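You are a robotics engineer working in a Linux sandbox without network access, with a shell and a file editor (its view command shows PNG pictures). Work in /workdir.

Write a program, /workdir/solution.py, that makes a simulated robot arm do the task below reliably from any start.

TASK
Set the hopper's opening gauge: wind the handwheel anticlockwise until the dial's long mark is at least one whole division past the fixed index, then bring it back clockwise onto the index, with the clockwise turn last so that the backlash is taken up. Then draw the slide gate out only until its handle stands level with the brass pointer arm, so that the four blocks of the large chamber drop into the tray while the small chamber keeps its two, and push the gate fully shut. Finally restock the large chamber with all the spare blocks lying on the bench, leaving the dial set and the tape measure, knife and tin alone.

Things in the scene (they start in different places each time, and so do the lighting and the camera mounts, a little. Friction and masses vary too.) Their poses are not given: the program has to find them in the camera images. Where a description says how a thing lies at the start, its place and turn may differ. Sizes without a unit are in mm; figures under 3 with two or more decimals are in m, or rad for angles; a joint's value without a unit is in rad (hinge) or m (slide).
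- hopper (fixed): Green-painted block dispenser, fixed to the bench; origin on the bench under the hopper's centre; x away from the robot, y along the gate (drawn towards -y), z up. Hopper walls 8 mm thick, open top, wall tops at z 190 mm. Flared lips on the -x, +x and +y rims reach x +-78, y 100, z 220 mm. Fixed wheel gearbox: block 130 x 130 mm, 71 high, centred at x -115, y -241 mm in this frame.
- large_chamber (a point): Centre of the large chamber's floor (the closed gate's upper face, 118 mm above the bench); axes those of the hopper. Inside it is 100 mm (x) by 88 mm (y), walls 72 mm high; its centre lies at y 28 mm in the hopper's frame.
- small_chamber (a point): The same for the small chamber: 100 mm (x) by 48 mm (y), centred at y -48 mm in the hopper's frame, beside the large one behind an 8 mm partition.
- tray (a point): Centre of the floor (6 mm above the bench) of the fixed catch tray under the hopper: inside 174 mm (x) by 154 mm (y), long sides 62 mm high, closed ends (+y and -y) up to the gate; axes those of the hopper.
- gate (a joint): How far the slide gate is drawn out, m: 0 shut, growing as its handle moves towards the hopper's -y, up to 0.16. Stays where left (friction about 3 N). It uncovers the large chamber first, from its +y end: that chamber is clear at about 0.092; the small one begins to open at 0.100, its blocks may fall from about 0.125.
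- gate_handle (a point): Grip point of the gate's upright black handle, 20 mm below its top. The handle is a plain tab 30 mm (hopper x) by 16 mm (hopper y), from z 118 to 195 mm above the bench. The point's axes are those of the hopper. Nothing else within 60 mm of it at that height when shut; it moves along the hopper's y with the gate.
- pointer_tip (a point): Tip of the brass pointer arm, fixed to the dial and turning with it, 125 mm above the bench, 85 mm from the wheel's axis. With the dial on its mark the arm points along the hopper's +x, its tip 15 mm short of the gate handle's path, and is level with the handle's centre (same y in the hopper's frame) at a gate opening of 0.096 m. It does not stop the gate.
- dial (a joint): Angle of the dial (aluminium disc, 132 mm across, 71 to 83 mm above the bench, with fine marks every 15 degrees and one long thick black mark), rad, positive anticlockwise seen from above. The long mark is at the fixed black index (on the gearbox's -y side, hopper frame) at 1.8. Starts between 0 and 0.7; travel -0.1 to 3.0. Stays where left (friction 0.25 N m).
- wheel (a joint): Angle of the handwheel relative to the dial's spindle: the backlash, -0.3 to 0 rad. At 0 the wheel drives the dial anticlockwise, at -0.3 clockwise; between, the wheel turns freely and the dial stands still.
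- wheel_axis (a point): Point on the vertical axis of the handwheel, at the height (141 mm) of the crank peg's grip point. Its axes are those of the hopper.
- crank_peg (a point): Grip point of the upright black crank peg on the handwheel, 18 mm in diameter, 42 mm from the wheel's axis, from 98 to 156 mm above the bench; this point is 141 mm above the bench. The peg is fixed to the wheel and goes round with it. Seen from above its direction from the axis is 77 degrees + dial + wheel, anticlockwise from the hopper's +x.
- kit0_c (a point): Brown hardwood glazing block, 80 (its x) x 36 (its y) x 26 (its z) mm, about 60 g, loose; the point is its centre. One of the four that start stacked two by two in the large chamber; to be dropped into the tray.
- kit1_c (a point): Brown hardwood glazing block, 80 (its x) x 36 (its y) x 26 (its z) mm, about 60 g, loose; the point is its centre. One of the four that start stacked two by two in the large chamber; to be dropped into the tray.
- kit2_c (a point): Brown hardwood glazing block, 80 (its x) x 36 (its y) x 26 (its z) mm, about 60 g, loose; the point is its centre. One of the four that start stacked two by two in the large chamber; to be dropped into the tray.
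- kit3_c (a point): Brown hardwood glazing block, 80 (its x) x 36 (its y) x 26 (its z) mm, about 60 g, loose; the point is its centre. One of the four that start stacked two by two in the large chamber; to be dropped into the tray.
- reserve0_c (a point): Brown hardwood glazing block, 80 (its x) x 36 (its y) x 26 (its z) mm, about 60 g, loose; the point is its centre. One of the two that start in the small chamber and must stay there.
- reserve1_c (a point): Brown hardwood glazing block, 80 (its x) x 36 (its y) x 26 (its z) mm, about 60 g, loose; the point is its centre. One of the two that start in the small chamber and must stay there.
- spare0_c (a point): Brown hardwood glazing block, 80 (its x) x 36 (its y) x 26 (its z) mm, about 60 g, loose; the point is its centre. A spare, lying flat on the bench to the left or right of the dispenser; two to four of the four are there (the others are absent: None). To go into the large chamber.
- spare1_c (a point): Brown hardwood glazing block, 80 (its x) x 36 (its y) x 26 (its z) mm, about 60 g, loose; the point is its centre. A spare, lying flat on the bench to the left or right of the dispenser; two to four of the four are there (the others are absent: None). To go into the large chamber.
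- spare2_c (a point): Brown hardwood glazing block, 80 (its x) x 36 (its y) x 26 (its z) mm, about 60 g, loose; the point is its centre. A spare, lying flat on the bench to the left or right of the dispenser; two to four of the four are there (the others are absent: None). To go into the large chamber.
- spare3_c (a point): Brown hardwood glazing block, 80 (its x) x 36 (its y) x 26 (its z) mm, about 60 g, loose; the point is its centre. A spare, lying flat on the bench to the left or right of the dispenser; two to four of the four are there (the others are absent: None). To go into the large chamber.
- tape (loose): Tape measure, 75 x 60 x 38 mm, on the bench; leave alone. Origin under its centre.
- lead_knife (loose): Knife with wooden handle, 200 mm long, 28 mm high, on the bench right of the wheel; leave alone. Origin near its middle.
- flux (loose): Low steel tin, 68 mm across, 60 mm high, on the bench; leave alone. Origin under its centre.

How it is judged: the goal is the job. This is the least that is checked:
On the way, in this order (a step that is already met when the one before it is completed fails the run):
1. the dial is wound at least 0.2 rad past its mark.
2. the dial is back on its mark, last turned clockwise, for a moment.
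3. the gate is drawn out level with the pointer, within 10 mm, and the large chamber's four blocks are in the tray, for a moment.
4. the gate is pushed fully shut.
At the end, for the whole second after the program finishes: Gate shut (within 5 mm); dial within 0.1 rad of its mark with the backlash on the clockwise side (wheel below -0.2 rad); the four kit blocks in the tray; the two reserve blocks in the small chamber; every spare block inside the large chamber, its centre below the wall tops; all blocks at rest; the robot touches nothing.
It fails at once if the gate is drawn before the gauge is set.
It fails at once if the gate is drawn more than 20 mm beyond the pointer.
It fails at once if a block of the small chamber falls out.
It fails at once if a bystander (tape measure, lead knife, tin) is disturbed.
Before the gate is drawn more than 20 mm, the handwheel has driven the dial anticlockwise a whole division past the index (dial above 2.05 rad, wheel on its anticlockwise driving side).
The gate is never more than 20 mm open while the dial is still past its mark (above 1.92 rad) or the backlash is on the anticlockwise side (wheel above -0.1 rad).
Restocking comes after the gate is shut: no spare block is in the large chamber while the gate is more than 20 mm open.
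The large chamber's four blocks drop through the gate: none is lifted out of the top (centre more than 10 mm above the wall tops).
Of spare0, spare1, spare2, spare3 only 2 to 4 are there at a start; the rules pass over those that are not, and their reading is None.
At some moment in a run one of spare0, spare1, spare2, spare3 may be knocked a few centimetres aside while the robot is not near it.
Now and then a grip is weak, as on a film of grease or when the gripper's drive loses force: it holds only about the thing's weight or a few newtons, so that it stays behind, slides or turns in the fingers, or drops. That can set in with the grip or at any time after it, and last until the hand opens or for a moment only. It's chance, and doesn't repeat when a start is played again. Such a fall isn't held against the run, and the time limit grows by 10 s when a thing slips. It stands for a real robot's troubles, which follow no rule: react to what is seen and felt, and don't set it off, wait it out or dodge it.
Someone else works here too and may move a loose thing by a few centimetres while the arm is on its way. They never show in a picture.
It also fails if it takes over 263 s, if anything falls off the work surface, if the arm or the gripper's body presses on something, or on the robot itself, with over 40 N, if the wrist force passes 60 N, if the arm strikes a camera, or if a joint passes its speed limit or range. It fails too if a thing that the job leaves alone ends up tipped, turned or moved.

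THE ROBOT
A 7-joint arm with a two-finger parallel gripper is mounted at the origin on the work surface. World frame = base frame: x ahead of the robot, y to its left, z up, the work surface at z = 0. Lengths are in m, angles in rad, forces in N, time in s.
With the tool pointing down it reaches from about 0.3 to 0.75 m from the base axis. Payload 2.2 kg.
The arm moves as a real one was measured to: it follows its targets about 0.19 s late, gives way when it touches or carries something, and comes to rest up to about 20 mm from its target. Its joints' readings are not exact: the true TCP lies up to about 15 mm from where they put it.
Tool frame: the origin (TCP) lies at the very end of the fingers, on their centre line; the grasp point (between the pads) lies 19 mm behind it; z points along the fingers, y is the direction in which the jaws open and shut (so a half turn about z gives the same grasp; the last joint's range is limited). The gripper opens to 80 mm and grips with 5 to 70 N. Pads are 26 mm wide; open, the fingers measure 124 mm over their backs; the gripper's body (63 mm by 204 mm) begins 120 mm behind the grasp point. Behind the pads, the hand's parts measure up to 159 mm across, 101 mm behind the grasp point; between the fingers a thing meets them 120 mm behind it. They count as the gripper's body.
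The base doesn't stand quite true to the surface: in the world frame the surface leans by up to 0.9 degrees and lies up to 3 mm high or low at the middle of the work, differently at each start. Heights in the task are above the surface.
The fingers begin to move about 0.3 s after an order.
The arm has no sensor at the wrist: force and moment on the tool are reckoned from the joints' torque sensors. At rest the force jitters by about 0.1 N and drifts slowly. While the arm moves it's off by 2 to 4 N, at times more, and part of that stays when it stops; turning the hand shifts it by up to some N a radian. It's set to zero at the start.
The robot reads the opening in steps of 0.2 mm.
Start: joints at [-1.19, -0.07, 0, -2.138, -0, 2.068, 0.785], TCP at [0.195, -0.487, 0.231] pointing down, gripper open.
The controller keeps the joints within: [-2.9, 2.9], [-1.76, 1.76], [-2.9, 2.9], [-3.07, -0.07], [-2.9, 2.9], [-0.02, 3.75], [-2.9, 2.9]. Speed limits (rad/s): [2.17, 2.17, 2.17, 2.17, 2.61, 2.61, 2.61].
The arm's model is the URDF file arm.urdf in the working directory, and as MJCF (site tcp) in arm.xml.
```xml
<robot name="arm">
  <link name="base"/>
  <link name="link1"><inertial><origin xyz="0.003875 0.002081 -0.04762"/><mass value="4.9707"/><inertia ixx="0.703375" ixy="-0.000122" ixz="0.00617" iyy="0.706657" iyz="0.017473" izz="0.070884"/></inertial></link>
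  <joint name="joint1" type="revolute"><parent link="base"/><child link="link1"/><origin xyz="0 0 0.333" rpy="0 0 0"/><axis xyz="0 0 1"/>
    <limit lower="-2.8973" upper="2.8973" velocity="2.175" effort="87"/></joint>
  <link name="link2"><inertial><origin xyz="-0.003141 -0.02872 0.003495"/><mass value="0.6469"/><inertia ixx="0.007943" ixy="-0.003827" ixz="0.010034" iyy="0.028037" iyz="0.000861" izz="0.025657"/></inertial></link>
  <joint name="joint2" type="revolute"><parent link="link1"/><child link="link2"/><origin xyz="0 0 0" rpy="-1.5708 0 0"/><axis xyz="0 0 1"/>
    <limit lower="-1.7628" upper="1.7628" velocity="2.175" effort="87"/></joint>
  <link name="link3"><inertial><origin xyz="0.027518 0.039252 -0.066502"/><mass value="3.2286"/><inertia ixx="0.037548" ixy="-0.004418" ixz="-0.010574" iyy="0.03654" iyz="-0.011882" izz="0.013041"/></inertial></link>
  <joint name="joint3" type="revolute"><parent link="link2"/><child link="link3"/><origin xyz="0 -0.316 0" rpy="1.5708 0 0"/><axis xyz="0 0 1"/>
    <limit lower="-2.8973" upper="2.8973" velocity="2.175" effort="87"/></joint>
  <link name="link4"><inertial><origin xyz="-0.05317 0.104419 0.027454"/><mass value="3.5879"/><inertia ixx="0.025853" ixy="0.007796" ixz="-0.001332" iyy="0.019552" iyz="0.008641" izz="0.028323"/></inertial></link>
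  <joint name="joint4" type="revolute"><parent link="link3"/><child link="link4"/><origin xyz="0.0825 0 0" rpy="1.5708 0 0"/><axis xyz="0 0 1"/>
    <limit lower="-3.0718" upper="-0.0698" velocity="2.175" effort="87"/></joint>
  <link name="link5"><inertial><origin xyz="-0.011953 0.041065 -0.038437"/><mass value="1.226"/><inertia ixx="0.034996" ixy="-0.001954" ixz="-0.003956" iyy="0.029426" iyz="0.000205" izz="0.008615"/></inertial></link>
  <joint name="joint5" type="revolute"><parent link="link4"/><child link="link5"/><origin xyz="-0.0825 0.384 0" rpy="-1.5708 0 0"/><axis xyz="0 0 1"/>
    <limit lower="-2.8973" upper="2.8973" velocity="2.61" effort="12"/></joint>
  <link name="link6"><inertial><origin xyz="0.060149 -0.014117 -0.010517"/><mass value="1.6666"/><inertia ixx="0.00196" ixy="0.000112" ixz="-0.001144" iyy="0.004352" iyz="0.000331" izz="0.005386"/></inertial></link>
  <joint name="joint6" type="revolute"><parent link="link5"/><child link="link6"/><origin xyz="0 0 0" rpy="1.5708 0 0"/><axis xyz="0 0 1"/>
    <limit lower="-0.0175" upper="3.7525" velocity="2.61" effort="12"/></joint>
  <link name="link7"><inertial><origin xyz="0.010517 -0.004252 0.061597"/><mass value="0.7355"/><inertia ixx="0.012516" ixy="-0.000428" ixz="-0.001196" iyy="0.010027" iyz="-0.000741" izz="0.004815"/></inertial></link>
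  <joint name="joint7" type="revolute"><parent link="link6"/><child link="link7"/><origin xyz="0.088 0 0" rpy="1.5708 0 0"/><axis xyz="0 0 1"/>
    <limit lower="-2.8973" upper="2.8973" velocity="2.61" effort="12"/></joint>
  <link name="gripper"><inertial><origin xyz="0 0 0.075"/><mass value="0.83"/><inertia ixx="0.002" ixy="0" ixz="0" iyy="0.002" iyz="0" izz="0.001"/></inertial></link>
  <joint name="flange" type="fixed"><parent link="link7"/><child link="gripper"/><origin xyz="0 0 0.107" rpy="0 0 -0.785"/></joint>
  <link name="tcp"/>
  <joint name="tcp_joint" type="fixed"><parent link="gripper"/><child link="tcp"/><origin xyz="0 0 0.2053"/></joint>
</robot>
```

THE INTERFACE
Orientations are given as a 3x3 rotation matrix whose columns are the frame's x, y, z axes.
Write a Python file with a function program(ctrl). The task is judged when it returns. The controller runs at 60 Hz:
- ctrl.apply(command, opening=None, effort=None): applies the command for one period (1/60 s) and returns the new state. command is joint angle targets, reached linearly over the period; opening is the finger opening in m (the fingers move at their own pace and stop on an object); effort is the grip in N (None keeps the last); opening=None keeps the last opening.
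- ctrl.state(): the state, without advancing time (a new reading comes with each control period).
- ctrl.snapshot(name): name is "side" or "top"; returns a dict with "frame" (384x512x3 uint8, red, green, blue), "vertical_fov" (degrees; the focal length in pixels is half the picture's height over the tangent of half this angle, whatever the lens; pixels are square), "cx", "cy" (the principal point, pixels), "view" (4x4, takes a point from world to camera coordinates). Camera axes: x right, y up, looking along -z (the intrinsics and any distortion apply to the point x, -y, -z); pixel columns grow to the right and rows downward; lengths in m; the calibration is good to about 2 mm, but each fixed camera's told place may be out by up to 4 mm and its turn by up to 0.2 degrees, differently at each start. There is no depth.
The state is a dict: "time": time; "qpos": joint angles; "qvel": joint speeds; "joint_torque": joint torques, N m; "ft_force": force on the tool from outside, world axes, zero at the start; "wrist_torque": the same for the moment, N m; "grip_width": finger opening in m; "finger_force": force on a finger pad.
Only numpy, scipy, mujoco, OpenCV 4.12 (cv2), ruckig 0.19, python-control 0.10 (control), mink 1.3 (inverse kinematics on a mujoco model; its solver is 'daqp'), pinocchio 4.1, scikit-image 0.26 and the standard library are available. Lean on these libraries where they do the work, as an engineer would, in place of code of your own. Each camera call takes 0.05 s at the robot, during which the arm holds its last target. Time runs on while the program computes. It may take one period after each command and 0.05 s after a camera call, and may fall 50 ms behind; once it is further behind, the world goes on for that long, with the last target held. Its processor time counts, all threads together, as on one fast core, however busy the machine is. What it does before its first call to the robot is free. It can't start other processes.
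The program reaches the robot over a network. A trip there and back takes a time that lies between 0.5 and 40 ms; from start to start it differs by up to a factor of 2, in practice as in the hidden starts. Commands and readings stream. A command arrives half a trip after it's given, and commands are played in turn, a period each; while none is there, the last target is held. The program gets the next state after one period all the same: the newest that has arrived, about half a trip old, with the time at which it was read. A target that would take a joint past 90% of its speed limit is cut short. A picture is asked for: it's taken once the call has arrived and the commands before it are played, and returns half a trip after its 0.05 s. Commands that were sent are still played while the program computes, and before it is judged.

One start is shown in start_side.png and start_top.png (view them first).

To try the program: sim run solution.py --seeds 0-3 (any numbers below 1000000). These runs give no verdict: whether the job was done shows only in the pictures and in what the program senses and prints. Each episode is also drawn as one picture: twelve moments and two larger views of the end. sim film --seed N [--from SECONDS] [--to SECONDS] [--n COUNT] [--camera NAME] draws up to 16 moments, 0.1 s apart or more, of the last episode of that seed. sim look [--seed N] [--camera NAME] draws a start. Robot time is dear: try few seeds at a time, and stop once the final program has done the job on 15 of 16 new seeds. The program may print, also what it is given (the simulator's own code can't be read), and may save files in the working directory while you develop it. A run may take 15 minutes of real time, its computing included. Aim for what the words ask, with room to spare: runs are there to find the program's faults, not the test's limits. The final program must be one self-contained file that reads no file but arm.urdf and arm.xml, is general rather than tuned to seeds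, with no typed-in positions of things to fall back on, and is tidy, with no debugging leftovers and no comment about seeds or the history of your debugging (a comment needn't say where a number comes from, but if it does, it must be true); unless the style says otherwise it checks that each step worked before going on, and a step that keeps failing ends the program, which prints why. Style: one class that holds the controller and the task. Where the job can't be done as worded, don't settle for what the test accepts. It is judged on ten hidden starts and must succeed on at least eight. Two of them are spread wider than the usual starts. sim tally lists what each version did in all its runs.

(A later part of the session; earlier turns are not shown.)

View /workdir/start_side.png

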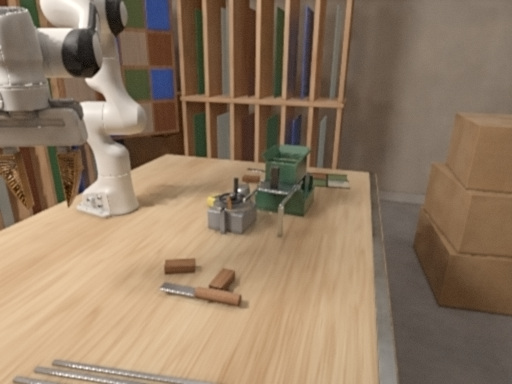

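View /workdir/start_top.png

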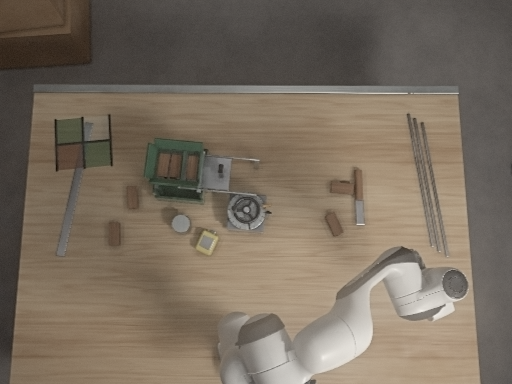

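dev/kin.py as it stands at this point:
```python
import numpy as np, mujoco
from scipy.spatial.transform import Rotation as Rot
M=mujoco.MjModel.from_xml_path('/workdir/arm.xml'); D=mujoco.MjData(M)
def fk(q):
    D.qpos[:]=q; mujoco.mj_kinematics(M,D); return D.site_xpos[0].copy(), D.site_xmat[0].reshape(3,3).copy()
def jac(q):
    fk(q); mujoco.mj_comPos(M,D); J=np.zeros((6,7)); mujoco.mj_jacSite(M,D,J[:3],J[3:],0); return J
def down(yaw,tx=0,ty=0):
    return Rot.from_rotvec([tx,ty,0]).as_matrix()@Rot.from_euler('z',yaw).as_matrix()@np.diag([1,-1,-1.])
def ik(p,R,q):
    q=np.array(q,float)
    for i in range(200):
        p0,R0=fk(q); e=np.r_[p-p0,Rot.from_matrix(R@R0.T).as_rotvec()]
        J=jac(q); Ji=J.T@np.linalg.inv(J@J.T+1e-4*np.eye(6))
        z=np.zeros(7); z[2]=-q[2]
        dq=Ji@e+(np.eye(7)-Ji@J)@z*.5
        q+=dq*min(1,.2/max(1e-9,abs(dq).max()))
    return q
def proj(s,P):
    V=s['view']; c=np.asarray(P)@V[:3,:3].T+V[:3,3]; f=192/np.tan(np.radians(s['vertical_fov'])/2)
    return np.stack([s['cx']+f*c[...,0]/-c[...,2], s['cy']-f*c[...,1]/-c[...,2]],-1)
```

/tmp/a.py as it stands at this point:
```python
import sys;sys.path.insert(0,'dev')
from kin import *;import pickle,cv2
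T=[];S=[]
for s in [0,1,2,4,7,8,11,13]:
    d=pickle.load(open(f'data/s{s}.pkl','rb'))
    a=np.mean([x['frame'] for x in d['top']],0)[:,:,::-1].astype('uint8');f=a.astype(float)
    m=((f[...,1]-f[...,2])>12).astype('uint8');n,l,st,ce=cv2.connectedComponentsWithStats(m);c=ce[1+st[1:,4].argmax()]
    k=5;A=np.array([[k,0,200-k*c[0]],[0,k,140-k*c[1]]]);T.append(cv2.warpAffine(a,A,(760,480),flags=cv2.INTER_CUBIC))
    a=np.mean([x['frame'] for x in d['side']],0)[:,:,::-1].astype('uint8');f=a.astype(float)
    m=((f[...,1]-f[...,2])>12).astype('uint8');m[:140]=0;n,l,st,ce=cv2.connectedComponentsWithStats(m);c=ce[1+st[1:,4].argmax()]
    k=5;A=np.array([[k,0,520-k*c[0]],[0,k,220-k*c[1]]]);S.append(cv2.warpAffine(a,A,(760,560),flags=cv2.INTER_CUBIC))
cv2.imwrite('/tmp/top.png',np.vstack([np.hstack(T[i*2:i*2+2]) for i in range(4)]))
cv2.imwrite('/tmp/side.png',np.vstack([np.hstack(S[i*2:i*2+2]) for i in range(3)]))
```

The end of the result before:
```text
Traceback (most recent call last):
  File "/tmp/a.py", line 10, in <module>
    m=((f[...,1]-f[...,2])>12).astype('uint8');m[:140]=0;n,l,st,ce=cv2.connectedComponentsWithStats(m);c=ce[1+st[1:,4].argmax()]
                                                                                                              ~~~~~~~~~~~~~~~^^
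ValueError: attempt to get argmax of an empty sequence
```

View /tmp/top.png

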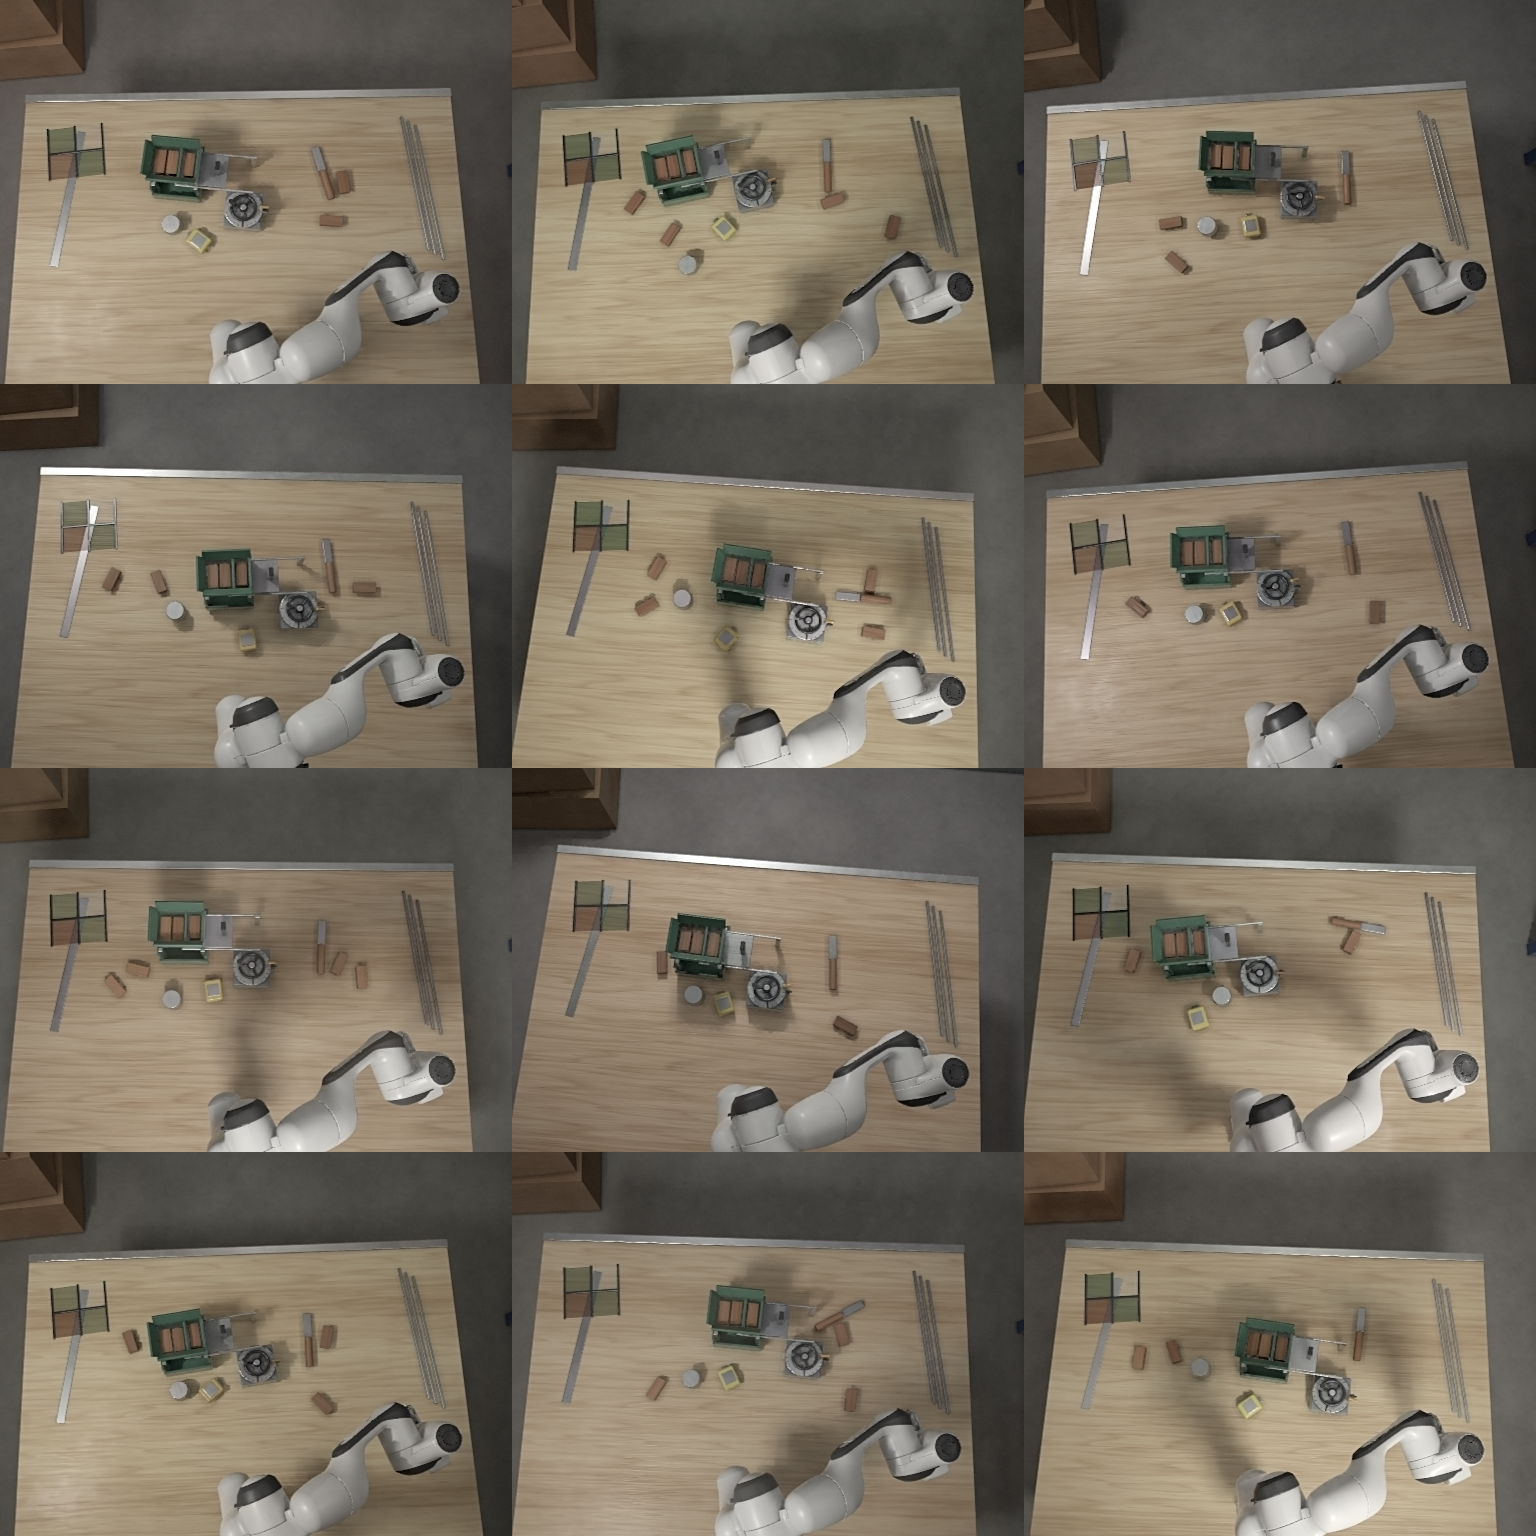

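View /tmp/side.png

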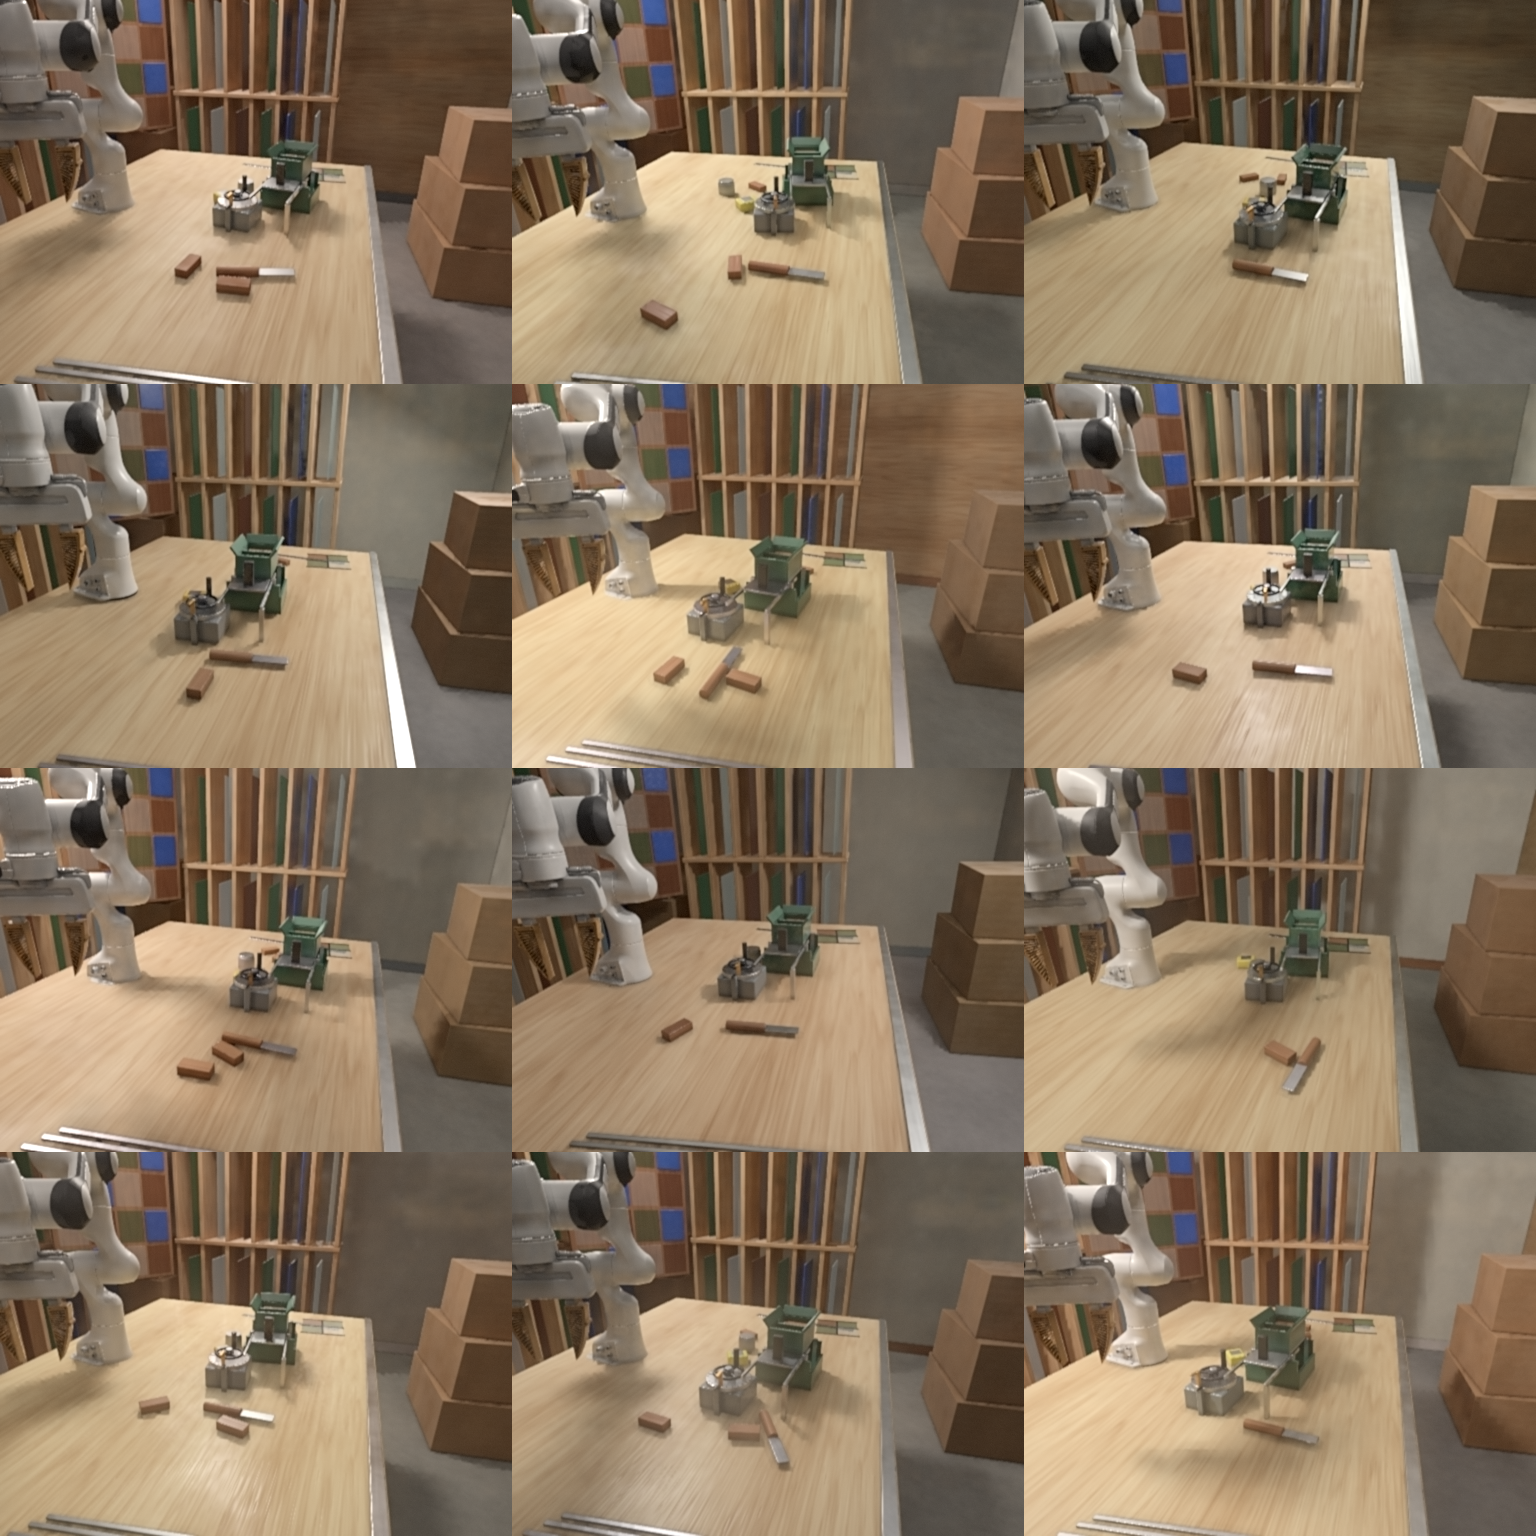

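```bash
cd /workdir; cat > dev/vis.py <<'E'
import sys;sys.path.insert(0,'dev')
from kin import *;import pickle,cv2
from scipy.optimize import minimize,least_squares
from scipy.ndimage import map_coordinates
np.set_printoptions(precision=4,suppress=True,linewidth=150)
def load(s):
    d=pickle.load(open(f'data/s{s}.pkl','rb'));o={}
    for n in('top','side'):
        o[n]=dict(d[n][0]);o[n]['frame']=np.mean([x['frame'] for x in d[n]],0).astype('float32')
    return o
def back(s,uv,z):
    T=np.linalg.inv(s['view']);f=192/np.tan(np.radians(s['vertical_fov'])/2);d=T[:3,:3]@[(uv[0]-s['cx'])/f,-(uv[1]-s['cy'])/f,-1];return T[:3,3]+d*(z-T[2,3])/d[2]
def H(p,P):
    c,s=np.cos(p[2]),np.sin(p[2]);return np.asarray(P)@np.array([[c,s,0],[-s,c,0],[0,0,1]])+[p[0],p[1],0]
def samp(im,uv): return map_coordinates(im,[uv[...,1],uv[...,0]],order=1,mode='nearest')
def rough(s):
    L=np.log(s['frame']+8);g=L[...,1]-L[...,0];Y=L.mean(2)
    n,l,st,ce=cv2.connectedComponentsWithStats((g>.1).astype('uint8'));c=back(s,ce[1+st[1:,4].argmax()],.16)
    u=np.linspace(-1,1,15);o=np.ones(15);a=np.linspace(0,6.2,30);ring=lambda r,z:np.c_[-.115+r*np.cos(a),-.241+r*np.sin(a),z+0*a]
    def sc(p,d=.004):
        f=lambda im,P:samp(im,proj(s,H(p,P))).mean()
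        return -(3*(f(g,np.c_[o*(.078-d),u*.07,o*.22])-f(g,np.c_[o*(.078+d),u*.07,o*.22])+f(g,np.c_[u*.05,o*(.1-d),o*.22])-f(g,np.c_[u*.05,o*(.1+d),o*.22]))+f(Y,ring(.056,.083))+f(Y,ring(.005,.11))-2*f(Y,ring(.042,.1)))
    G=[(c[0]+x,c[1]+y,w) for x in np.arange(-.02,.04,.005) for y in np.arange(-.04,.02,.005) for w in np.arange(-.3,.3,.03)]
    p=min(G,key=sc);return minimize(sc,p,method='Nelder-Mead',options=dict(initial_simplex=p+np.r_[np.zeros((1,3)),np.diag([.002,.002,.01])])).x
E
cat > /tmp/a.py <<'E'
import sys;sys.path.insert(0,'dev')
from vis import *
ps=[];A={z:[] for z in(.083,.19)};B=[]
X,Y=np.meshgrid(np.arange(.15,-.25,-.0005),np.arange(.15,-.42,-.0005),indexing='ij')
def rect(s,P): uv=proj(s,P).astype('float32');return cv2.remap(s['frame'],uv[...,0],uv[...,1],cv2.INTER_CUBIC)
for k in range(20):
    d=load(k);s=d['top'];p=rough(s);ps.append(p);print(k,p)
    for z in A: A[z].append(rect(s,H(p,np.stack([X,Y,X*0+z],-1))))
np.save('data/rough.npy',ps)
out=[]
for z in A:
    im=(np.mean(A[z],0)*1.3).clip(0,255)[:,:,::-1].astype('uint8').copy()
    for x in np.arange(-.2,.15,.05):
        for y in np.arange(-.4,.15,.05): cv2.circle(im,(int(round((.15-y)/.0005)),int(round((.15-x)/.0005))),2,(0,0,255) if abs(x)+abs(y)>.01 else (255,0,0),-1)
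    out.append(im)
cv2.imwrite('/tmp/top.png',np.vstack(out))
cv2.imwrite('/tmp/h.png',np.vstack([np.hstack([(A[.083][i*4+j][330:730,580:1020,::-1]*1.3).clip(0,255) for j in range(4)]) for i in range(3)]))
S=[]
for k in range(6):
    s=load(k)['side'];c=proj(s,H(ps[k],[-.05,-.15,.1]));M2=np.array([[5,0,380-5*c[0]],[0,5,280-5*c[1]]]);S.append(cv2.warpAffine(s['frame'][...,::-1],M2,(760,560),flags=cv2.INTER_CUBIC))
cv2.imwrite('/tmp/side.png',np.vstack([np.hstack(S[i*2:i*2+2]) for i in range(3)]))
E
python /tmp/a.py
```

View /tmp/top.png

View /tmp/h.png

View /tmp/side.png

```text
0 [ 0.6302  0.2115 -0.1108]
1 [0.626  0.2655 0.196 ]
2 [ 0.6538  0.1035 -0.0803]
3 [0.5023 0.066  0.0965]
4 [ 0.5413  0.0497 -0.0844]
5 [ 0.6155  0.2003 -0.0199]
6 [0.646  0.1982 0.0008]
7 [ 0.5663  0.2015 -0.0298]
8 [0.5743 0.2597 0.138 ]
9 [0.5635 0.2033 0.1459]
10 [ 0.6137  0.0471 -0.0625]
11 [ 0.5144  0.0125 -0.0895]
12 [ 0.5942  0.2366 -0.0403]
13 [ 0.6965  0.1425 -0.0184]
14 [0.5541 0.0097 0.1738]
15 [ 0.6168  0.0991 -0.1112]
16 [0.5942 0.1526 0.0008]
17 [0.6629 0.1461 0.0138]
18 [ 0.5683  0.189  -0.0845]
19 [ 0.5617  0.1436 -0.0752]
[ WARN:0@21.299] global loadsave.cpp:1063 imwrite_ Unsupported depth image for selected encoder is fallbacked to CV_8U.
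```

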